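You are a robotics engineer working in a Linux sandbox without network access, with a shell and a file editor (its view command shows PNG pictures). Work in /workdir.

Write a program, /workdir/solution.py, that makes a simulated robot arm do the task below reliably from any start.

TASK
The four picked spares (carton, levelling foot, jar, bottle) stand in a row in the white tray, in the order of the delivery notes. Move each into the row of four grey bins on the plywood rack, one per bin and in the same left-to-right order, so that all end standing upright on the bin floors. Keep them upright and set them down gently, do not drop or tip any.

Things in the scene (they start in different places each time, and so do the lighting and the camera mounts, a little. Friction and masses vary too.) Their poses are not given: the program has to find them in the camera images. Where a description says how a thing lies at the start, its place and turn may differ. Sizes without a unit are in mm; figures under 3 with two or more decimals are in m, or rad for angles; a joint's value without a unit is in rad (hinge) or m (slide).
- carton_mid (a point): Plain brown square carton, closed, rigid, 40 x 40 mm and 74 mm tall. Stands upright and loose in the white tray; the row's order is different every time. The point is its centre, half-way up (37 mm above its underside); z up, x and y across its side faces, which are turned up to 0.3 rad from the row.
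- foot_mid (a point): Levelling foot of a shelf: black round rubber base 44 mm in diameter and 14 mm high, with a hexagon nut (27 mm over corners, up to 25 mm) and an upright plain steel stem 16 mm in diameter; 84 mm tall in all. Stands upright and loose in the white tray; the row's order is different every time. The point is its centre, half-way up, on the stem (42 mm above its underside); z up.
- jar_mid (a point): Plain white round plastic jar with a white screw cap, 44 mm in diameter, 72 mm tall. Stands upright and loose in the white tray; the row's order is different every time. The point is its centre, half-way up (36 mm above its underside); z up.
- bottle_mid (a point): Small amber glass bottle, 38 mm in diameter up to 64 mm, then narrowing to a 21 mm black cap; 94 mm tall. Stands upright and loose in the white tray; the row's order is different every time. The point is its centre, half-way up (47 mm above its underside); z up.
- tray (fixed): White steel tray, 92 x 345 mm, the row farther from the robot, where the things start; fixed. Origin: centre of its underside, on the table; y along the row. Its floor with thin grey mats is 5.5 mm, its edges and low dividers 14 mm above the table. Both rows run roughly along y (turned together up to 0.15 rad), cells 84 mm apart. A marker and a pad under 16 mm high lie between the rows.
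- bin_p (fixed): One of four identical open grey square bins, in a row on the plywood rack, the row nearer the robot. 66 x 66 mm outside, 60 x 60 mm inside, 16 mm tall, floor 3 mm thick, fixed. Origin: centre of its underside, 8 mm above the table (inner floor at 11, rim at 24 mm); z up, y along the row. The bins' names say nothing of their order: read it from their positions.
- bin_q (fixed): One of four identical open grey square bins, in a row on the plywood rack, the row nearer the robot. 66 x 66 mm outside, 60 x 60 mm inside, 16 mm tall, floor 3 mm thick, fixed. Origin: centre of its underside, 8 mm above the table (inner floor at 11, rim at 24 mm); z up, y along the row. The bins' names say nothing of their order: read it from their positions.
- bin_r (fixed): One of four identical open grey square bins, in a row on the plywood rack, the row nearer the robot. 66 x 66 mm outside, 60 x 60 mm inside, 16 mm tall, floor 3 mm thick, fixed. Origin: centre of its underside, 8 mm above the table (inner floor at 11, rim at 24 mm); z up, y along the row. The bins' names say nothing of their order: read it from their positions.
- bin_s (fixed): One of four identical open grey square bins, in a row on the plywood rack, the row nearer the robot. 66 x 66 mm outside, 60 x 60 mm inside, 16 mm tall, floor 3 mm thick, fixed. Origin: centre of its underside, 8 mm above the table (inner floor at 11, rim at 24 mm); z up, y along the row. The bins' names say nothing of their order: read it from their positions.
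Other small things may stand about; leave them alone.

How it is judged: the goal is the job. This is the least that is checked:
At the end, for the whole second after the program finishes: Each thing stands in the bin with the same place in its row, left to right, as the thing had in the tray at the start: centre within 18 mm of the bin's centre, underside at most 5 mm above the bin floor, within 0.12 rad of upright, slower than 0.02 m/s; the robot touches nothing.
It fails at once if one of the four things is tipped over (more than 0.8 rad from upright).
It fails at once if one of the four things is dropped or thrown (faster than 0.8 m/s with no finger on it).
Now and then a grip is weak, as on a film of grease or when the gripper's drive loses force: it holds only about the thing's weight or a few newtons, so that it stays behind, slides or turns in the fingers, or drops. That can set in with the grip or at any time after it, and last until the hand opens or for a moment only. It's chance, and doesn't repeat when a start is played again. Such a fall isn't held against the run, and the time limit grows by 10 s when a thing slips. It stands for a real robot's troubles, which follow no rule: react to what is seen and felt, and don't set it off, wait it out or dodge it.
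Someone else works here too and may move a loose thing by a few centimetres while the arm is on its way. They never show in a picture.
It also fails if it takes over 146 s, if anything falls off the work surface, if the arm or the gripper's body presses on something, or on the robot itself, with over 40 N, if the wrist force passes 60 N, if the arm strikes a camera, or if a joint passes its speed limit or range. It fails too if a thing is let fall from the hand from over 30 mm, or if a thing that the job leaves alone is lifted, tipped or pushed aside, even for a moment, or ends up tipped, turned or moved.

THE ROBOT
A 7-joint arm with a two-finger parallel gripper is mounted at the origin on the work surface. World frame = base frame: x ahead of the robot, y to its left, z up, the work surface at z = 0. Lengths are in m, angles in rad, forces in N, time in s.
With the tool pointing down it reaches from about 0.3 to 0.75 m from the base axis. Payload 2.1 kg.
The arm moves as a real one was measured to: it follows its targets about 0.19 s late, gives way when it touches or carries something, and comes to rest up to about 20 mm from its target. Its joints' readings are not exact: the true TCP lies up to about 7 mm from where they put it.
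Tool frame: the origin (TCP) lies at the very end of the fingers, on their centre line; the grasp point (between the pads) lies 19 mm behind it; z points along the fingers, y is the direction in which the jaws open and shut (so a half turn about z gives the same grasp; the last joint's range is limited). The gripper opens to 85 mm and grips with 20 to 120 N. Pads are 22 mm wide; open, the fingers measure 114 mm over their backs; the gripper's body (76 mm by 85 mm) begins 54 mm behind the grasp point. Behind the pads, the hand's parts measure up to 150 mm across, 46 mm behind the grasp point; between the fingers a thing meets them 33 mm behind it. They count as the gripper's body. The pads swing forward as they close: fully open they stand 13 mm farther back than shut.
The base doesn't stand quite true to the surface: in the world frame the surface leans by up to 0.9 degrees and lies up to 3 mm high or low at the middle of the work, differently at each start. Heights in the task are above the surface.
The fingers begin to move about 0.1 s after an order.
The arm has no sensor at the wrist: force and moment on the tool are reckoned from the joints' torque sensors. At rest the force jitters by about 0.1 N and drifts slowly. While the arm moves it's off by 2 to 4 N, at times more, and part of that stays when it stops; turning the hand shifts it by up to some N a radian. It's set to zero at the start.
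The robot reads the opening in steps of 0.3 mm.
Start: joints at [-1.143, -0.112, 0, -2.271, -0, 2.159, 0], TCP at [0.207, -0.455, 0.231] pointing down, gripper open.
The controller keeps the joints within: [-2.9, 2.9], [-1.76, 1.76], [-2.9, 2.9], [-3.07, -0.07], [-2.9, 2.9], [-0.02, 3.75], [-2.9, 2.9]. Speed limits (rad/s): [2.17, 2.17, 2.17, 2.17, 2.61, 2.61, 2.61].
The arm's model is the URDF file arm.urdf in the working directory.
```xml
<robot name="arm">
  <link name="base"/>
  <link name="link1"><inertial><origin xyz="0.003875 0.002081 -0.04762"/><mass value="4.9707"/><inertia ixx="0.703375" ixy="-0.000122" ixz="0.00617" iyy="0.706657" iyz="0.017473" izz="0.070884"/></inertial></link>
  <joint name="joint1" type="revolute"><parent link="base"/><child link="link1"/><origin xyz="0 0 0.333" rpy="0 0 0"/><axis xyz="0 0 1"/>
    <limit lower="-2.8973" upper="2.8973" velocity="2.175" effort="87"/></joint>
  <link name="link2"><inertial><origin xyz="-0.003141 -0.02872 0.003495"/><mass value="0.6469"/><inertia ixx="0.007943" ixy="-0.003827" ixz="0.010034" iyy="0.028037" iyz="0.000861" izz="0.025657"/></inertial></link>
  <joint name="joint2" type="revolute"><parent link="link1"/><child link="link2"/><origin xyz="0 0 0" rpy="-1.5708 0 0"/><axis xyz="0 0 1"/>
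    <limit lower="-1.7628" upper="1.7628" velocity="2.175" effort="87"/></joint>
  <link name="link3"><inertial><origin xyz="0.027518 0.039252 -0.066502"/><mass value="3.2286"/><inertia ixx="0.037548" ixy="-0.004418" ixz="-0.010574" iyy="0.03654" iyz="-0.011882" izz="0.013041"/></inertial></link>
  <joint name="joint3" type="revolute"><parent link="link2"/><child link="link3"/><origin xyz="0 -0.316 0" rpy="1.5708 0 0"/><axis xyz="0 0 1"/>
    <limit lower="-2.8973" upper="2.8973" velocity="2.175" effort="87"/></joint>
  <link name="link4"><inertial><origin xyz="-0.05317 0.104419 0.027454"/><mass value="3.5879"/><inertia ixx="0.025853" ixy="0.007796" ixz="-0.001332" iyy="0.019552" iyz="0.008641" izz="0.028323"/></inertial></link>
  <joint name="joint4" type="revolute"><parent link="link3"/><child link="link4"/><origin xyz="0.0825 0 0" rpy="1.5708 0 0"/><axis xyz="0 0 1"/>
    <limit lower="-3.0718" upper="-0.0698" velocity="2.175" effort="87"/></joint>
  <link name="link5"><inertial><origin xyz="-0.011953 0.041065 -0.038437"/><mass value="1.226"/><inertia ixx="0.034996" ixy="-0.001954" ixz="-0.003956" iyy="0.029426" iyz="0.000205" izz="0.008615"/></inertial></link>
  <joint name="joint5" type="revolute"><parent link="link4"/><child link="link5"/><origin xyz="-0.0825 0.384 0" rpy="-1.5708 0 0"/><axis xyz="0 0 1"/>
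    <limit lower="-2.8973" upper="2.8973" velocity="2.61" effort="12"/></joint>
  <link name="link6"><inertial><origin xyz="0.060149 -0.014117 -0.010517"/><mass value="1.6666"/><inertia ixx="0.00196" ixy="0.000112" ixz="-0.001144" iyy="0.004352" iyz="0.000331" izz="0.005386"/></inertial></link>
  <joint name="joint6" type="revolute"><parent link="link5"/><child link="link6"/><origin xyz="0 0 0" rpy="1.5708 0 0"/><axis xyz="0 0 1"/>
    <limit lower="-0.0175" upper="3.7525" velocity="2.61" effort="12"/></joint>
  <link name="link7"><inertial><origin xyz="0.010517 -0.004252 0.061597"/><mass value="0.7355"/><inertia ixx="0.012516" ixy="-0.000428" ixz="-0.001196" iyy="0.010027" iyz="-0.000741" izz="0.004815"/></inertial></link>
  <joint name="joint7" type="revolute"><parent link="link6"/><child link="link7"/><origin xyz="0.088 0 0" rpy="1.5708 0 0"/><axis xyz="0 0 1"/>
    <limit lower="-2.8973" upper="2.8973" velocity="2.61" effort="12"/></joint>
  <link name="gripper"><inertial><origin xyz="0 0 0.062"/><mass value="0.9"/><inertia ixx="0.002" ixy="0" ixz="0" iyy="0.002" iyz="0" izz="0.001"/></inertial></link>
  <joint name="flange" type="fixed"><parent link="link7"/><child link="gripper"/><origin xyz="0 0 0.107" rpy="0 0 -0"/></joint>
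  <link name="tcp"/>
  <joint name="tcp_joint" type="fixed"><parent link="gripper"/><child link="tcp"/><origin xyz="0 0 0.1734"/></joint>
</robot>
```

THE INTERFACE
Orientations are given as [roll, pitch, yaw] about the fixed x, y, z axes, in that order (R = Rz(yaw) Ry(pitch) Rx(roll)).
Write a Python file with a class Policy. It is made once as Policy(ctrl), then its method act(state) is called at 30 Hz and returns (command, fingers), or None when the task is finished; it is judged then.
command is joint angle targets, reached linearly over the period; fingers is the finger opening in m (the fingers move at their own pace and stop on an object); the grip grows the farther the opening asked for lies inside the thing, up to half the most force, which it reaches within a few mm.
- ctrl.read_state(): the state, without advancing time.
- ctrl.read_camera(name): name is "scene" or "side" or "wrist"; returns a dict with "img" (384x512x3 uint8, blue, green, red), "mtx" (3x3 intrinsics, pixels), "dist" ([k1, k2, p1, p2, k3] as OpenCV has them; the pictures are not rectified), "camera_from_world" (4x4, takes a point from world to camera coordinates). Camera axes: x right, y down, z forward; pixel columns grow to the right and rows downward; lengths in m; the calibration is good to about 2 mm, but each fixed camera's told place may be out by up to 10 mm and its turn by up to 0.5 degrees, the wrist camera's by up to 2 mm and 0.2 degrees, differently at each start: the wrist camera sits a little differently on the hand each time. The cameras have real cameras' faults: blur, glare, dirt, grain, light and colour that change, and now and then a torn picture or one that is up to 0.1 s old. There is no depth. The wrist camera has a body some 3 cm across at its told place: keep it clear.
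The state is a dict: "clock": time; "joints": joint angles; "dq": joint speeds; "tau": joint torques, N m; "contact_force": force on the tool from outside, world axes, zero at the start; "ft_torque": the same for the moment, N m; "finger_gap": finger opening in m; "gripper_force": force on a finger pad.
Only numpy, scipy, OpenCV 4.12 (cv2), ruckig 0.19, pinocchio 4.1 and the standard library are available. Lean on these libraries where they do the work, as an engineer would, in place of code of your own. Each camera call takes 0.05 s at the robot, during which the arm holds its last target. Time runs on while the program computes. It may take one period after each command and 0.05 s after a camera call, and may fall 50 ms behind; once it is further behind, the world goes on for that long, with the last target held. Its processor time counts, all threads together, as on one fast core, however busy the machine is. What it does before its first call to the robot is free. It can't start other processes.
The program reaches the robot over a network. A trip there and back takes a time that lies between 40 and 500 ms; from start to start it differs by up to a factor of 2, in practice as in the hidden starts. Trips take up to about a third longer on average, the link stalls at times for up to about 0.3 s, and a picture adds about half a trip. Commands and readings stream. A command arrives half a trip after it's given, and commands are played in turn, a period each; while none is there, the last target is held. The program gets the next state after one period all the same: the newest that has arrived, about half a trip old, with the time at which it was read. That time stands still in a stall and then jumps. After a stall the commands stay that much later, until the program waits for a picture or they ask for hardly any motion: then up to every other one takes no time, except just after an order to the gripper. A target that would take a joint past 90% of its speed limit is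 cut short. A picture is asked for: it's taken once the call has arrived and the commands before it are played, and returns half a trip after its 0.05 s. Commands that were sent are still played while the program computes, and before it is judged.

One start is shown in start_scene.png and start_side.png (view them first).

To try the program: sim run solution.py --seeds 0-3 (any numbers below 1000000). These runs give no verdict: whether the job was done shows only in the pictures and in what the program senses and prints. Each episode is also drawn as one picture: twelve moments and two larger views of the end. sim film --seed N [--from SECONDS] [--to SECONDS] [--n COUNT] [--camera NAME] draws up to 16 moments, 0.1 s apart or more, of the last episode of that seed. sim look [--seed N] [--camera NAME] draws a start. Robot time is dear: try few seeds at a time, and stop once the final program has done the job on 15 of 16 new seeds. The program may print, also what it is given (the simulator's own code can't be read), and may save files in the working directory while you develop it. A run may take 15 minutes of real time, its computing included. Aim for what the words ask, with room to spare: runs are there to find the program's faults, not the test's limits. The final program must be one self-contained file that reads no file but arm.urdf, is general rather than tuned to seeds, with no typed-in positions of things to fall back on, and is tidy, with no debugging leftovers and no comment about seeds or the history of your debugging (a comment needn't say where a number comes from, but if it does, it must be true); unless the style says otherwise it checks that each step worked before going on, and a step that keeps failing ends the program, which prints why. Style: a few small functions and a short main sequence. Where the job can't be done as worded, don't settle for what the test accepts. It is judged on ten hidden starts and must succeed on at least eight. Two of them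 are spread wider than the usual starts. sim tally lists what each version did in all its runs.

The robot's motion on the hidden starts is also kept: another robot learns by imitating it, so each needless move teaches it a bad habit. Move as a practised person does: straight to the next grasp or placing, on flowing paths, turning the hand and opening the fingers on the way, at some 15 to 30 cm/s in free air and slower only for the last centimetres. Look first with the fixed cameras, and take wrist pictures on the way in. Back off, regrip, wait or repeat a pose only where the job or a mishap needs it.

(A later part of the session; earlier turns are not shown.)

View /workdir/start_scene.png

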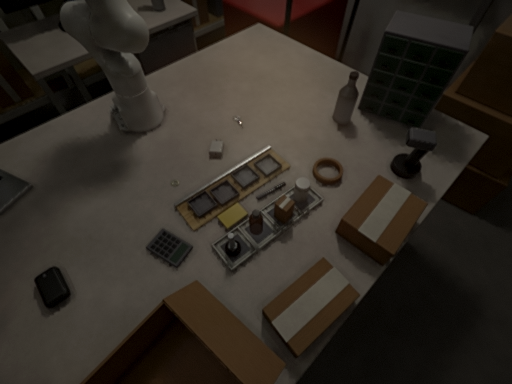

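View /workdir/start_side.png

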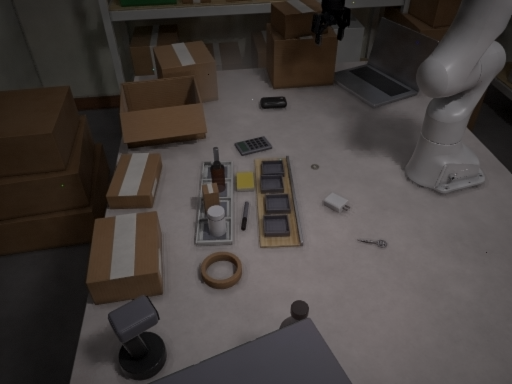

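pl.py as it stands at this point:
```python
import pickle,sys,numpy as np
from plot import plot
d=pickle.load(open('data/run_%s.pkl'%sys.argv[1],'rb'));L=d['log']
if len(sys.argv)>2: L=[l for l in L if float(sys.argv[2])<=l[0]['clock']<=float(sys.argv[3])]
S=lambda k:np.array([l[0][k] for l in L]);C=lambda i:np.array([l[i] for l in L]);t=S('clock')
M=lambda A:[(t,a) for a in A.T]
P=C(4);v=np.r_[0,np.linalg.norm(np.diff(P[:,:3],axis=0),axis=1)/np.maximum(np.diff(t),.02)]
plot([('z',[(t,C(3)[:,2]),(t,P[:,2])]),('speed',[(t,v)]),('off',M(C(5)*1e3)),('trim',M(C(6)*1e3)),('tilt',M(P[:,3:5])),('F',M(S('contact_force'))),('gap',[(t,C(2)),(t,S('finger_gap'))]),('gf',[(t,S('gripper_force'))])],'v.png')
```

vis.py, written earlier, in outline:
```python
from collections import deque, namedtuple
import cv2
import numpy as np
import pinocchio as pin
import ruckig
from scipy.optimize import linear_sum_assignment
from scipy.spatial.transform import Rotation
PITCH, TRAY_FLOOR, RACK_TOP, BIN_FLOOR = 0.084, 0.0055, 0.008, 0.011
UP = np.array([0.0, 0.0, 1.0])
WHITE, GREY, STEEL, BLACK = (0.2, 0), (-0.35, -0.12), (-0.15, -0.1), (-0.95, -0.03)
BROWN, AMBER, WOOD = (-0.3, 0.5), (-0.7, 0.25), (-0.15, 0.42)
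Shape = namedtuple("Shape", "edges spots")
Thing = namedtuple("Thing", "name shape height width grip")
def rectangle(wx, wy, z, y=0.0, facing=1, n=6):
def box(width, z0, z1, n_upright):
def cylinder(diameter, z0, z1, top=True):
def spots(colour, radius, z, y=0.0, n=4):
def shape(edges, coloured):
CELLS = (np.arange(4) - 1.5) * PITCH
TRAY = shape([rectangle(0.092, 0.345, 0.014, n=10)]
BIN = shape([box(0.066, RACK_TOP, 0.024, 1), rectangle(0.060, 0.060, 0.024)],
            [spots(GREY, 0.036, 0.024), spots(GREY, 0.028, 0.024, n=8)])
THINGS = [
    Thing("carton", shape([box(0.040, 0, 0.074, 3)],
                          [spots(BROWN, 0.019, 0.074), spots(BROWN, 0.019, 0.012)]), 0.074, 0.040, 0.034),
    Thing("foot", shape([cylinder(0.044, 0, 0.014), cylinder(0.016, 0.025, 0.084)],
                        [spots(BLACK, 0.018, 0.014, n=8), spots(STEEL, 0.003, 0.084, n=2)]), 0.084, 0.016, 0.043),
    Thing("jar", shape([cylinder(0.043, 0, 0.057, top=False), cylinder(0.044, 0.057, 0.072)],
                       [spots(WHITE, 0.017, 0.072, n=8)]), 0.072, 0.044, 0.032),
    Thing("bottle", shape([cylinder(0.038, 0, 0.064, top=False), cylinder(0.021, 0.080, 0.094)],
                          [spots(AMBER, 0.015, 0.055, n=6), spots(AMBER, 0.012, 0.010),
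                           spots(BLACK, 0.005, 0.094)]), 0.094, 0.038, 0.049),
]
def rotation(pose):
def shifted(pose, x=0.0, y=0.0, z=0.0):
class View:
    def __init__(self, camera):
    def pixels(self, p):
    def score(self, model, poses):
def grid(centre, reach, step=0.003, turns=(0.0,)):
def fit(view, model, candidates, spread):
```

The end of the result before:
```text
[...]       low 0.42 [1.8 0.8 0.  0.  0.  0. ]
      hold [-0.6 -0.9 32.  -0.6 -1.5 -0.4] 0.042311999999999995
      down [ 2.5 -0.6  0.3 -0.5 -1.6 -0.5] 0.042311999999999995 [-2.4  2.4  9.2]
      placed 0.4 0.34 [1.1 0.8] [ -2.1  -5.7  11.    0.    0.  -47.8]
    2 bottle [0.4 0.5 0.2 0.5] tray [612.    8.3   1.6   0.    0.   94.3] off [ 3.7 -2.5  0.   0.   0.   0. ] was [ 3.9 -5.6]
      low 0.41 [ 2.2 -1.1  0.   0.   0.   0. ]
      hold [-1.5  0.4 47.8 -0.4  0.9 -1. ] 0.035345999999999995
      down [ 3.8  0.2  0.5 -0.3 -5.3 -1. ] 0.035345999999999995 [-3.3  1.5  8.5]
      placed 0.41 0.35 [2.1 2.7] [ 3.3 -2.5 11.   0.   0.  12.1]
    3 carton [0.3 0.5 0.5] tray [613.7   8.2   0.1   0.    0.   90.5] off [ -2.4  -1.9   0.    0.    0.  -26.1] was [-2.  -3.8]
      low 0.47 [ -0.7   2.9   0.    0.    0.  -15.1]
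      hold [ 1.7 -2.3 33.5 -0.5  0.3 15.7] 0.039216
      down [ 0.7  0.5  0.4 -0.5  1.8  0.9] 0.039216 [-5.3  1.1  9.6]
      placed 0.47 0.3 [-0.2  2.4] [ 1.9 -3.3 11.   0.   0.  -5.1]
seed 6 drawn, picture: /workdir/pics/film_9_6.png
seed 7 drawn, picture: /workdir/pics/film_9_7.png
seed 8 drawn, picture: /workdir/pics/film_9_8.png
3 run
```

```bash
cd /workdir; python3 pl.py 88737361096 10 26; cat > pics.py <<'E'
import pickle,sys,numpy as np,cv2
d=pickle.load(open('data/run_%s.pkl'%sys.argv[1],'rb'))
I=[p[2]['img'] for p in d['pics'] if p[0]=='wrist']
if len(sys.argv)>3: I=I[int(sys.argv[3]):int(sys.argv[4])]
while len(I)%3: I.append(I[0]*0)
cv2.imwrite(sys.argv[2],np.vstack([np.hstack(I[i:i+3]) for i in range(0,len(I),3)]))
E
python3 pics.py 88737361096 v0.png;python3 pics.py 88737365943 v1.png 0 6; sim film --seed 6 --from 18.5 --to 22 --n 12 --camera wrist
```

View /workdir/v.png

View /workdir/v0.png

View /workdir/v1.png

```text
picture: /workdir/pics/part_0_6.png
```

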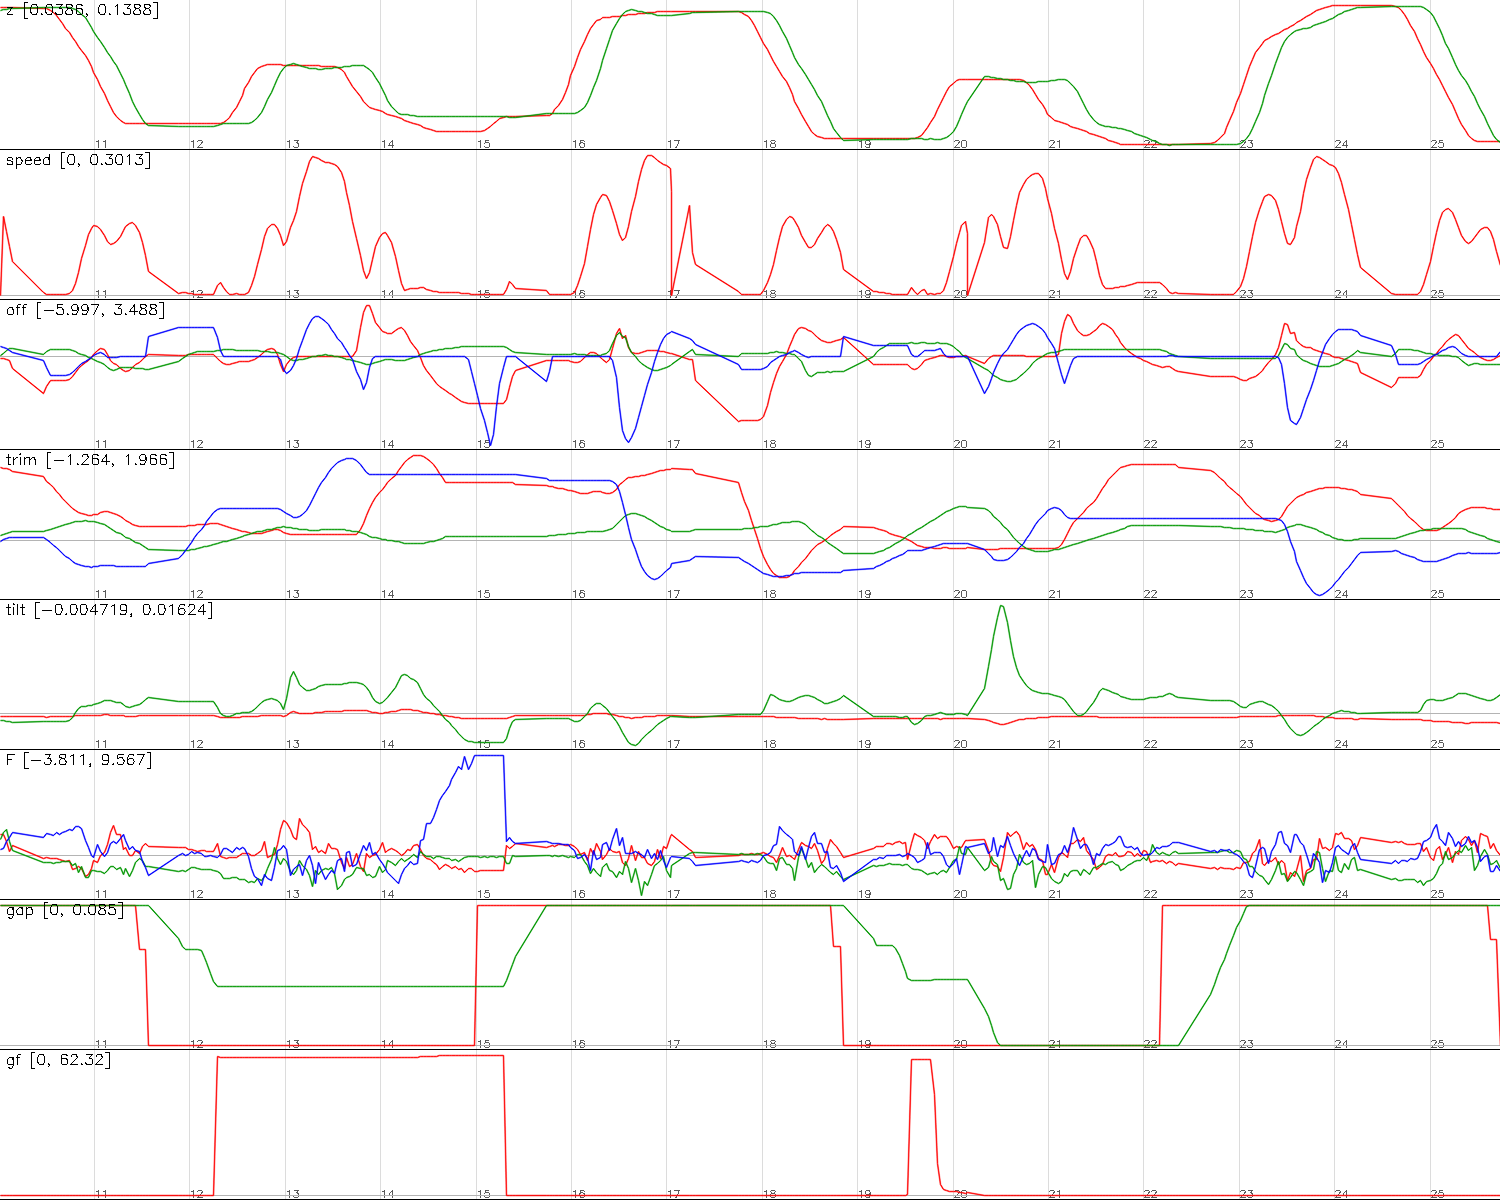

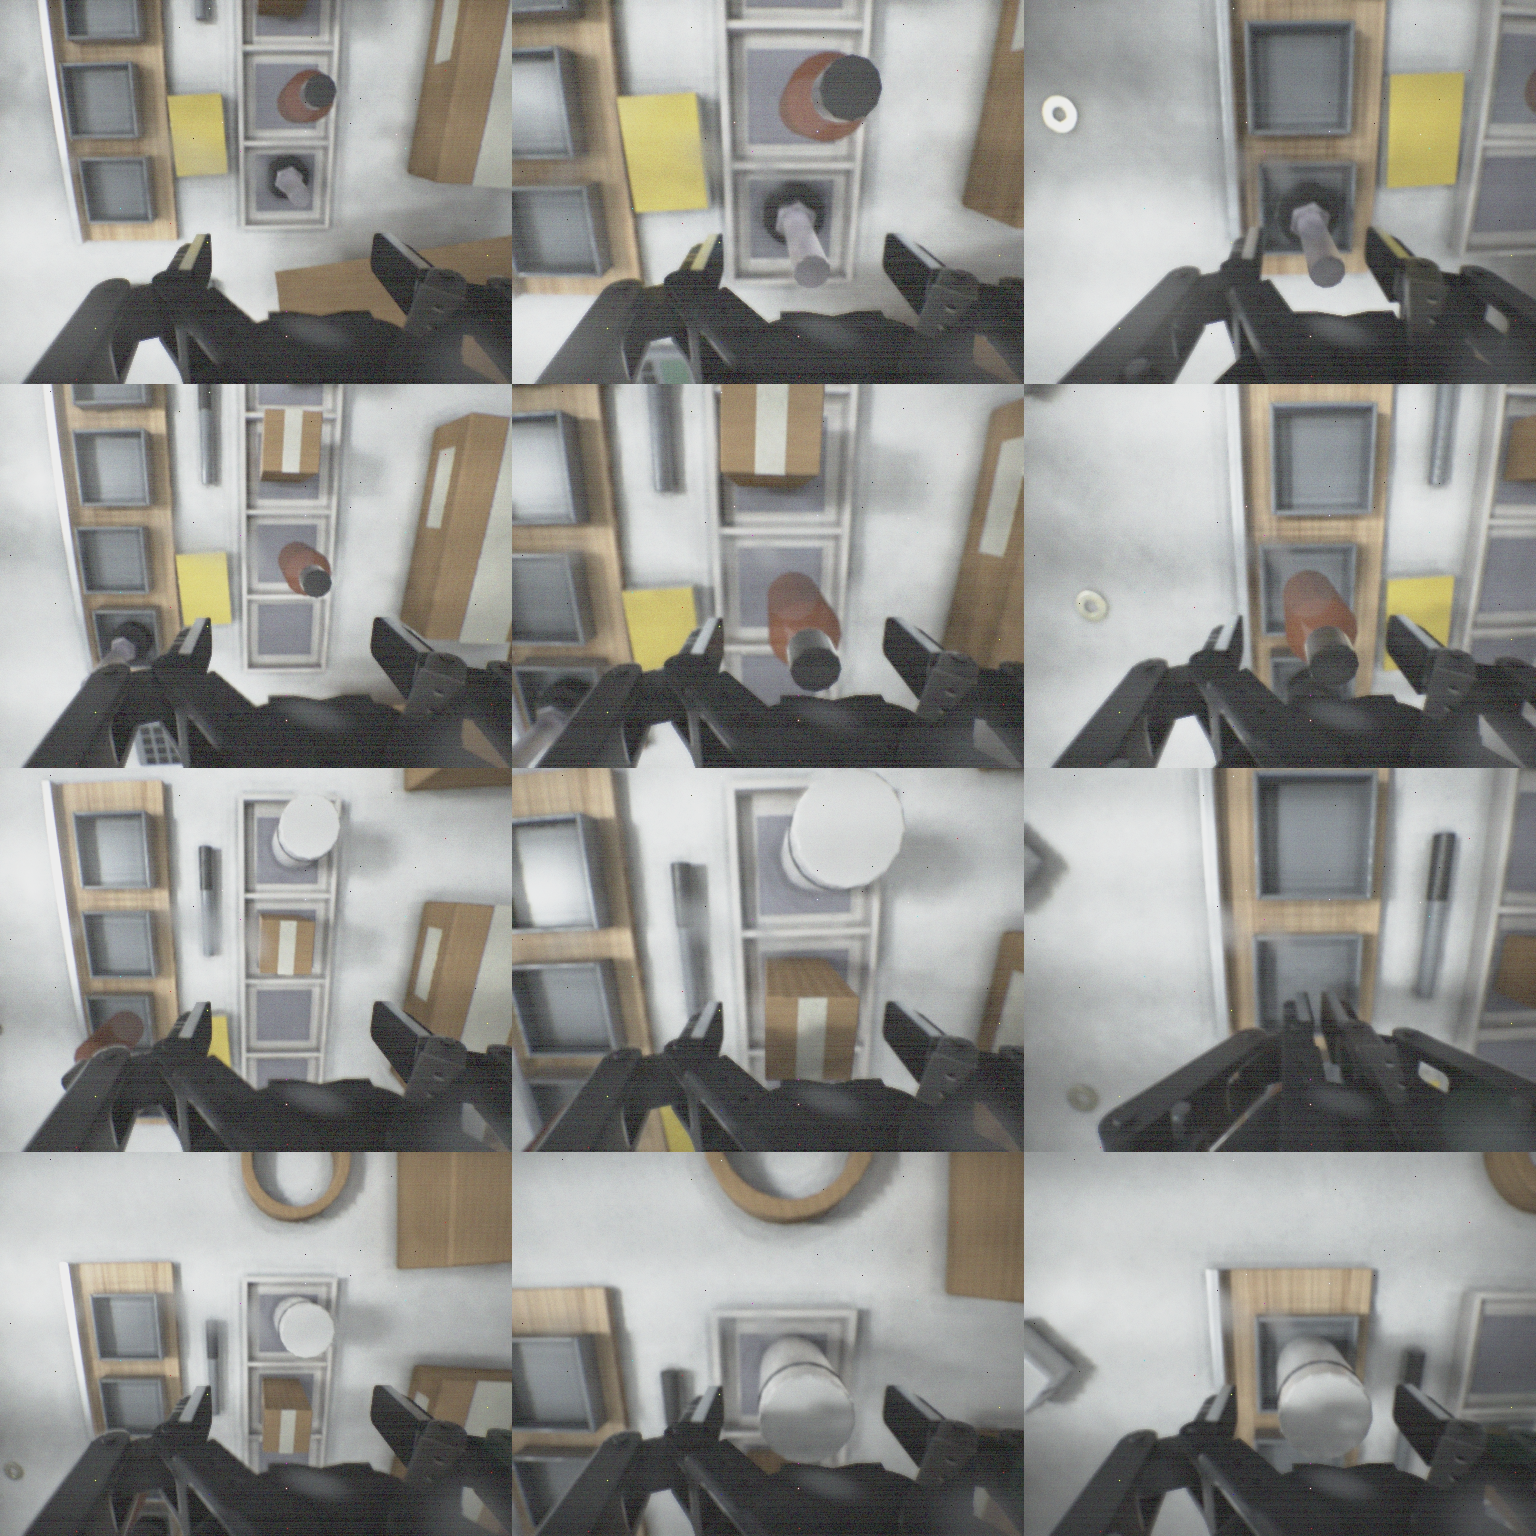

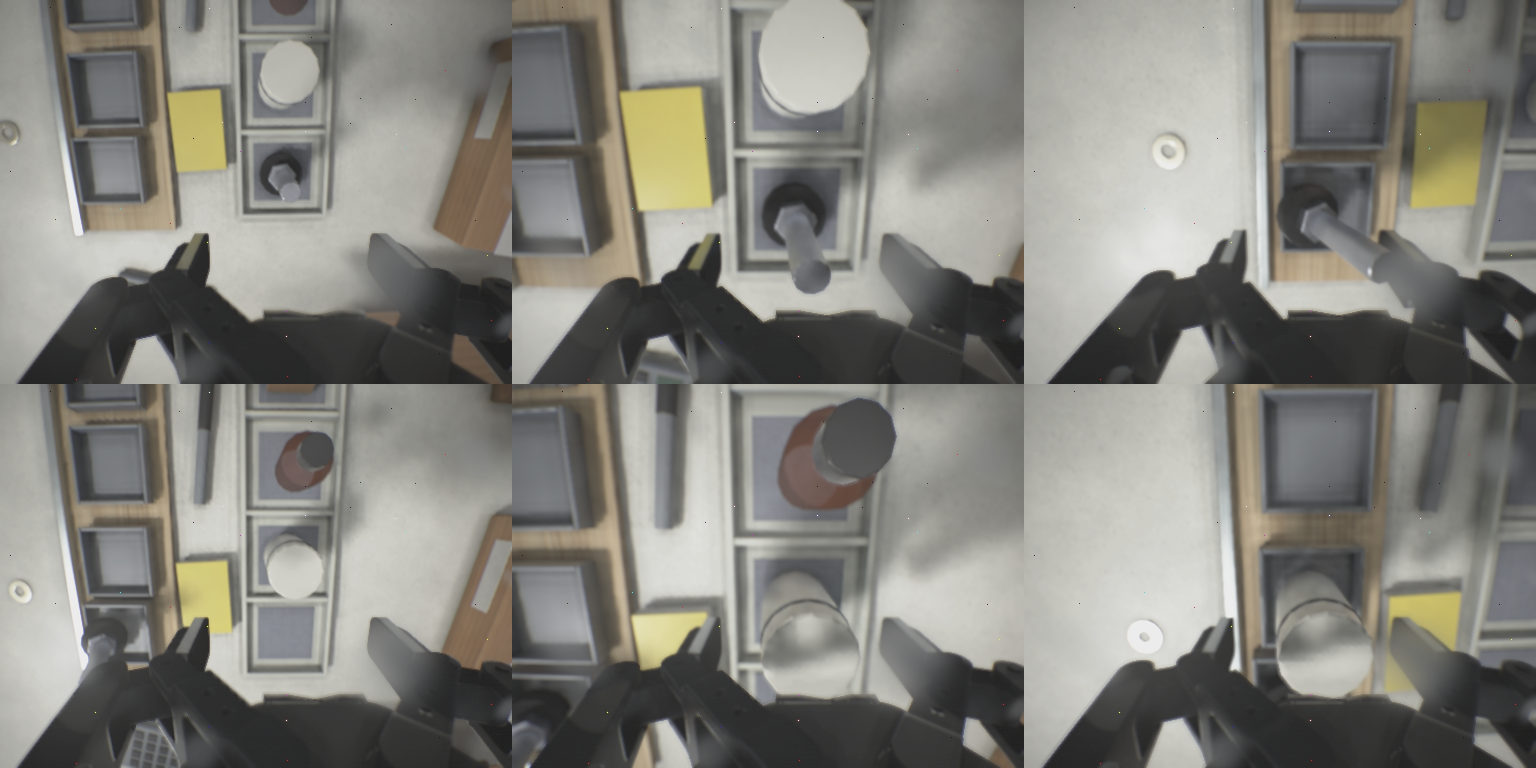

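```bash
cd /workdir; cat > ba.py <<'E'
from vis import *
import pickle,glob,sys
from scipy.optimize import least_squares
np.set_printoptions(precision=1,suppress=True,linewidth=170)
CELL=shape([rectangle(.084,.080,.014,n=4),rectangle(.059,.059,TRAY_FLOOR,n=10)],[spots(GREY,.035,TRAY_FLOOR)])
for f in sorted(glob.glob('data/sv*'))+sorted(glob.glob('data/run*')):
    d=pickle.load(open(f,'rb'))
    if 'w' in d: C=[d['scene'],d['side']]+d['w']
    else: C=[p[2] for p in d['pics']]
    V=[View(c) for c in C];_,rack=find_rack(V[:2])
    tray=np.mean([fit(v,TRAY,grid(shifted(rack,.165),(.04,.04),.004),[.002,.002,0,0,0,.02])[1] for v in V[:2]],0);t0=tray
    tray=fit(V[2],TRAY,grid(tray,(.024,.024)),[.002,.002,0,0,0,.015])[1];rack[5]=tray[5];rack[:2]+=(tray-t0)[:2]
    obs=[];X0=[shifted(rack,0,y,.024)[:3] for y in CELLS]+[shifted(tray,0,y,TRAY_FLOOR)[:3] for y in CELLS]
    px=lambda v,P:np.ravel(v.pixels((v.from_world[:,:3]@P+v.from_world[:,3])[:,None]))
    for n,v in enumerate(V[2:]):
        if 'w' not in d and n%3==1: continue
        for i,X in enumerate(X0):
            u=px(v,X)
            if not(50<u[0]<450 and 50<u[1]<215): continue
            s,p=fit(v,BIN if i<4 else CELL,grid(np.r_[X[:2],0,0,0,tray[5]],(.024,.024) if i<4 else (.009,.009),.0015),[.001,.001,.002,0,0,.02])
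            if s>.42: obs.append((v,i,px(v,p[:3]+[0,0,X[2]])))
    def res(x):
        R=Rotation.from_rotvec(x[:3]).as_matrix();X=x[3:].reshape(8,3);r=[]
        for v,i,u in obs:
            T=v.from_world.astype(float);e=-T[:,:3].T@T[:,3]
            r+=list(np.ravel(v.pixels((T[:,:3]@R.T@(X[i]-e))[:,None]))-u)
        return np.r_[r,(X-X0).ravel()*10]
    s=least_squares(res,np.r_[0,0,0,np.ravel(X0)],loss='soft_l1',f_scale=.5)
    print(f[-12:],len(obs),'rot',s.x[:3]*1e3,'rms %.2f'%np.std(s.fun),'dz',(s.x[3:].reshape(8,3)-X0)[:,2]*1e3,'vs fixed',(s.x[15:].reshape(4,3).mean(0)-t0[:3])[:2]*1e3)
E
python3 ba.py
```

```text
49915934.pkl 17 rot [ 10.2  -3.5 -15.8] rms 0.43 dz [ 5.4 -5.   6.2  1.2  0.  -5.2 -1.8 -4.3] vs fixed [ 0.2 -6.2]
32292081.pkl 18 rot [ 23.8 -18.9 -23.9] rms 0.21 dz [-5.3 -6.7 -6.2 -5.7 -3.3 -3.4 -3.8  1.6] vs fixed [ 7.3 -8.6]
49937878.pkl 18 rot [ 14.5  18.9 -32.1] rms 0.54 dz [  9.5  -1.3  -1.4  11.5 -12.9  -9.4  -5.1   0.3] vs fixed [-4.7 -5.4]
49914054.pkl 15 rot [ 24.8  -6.  -24.7] rms 0.13 dz [ -6.   -6.1  -5.7  -3.  -10.6   1.3  -5.1  -7.3] vs fixed [ -9.5 -16.7]
37353181.pkl 17 rot [ 21.2 -15.3 -21.6] rms 0.32 dz [-4.1 -2.  -5.7 -6.3  0.   0.4  0.7  2.8] vs fixed [ 4.3 -7.3]
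37361096.pkl 15 rot [ 21.1  -4.2 -26.5] rms 0.44 dz [-1.   0.9  0.3 -1.  -1.   1.7  0.  -2.3] vs fixed [-1.4 -8.8]
37365943.pkl 16 rot [ 16.7  31.2 -21.4] rms 0.43 dz [ 5.7  8.6  4.5  3.6 -1.5 -3.6 -2.8  1.9] vs fixed [-16.5   6.5]
```

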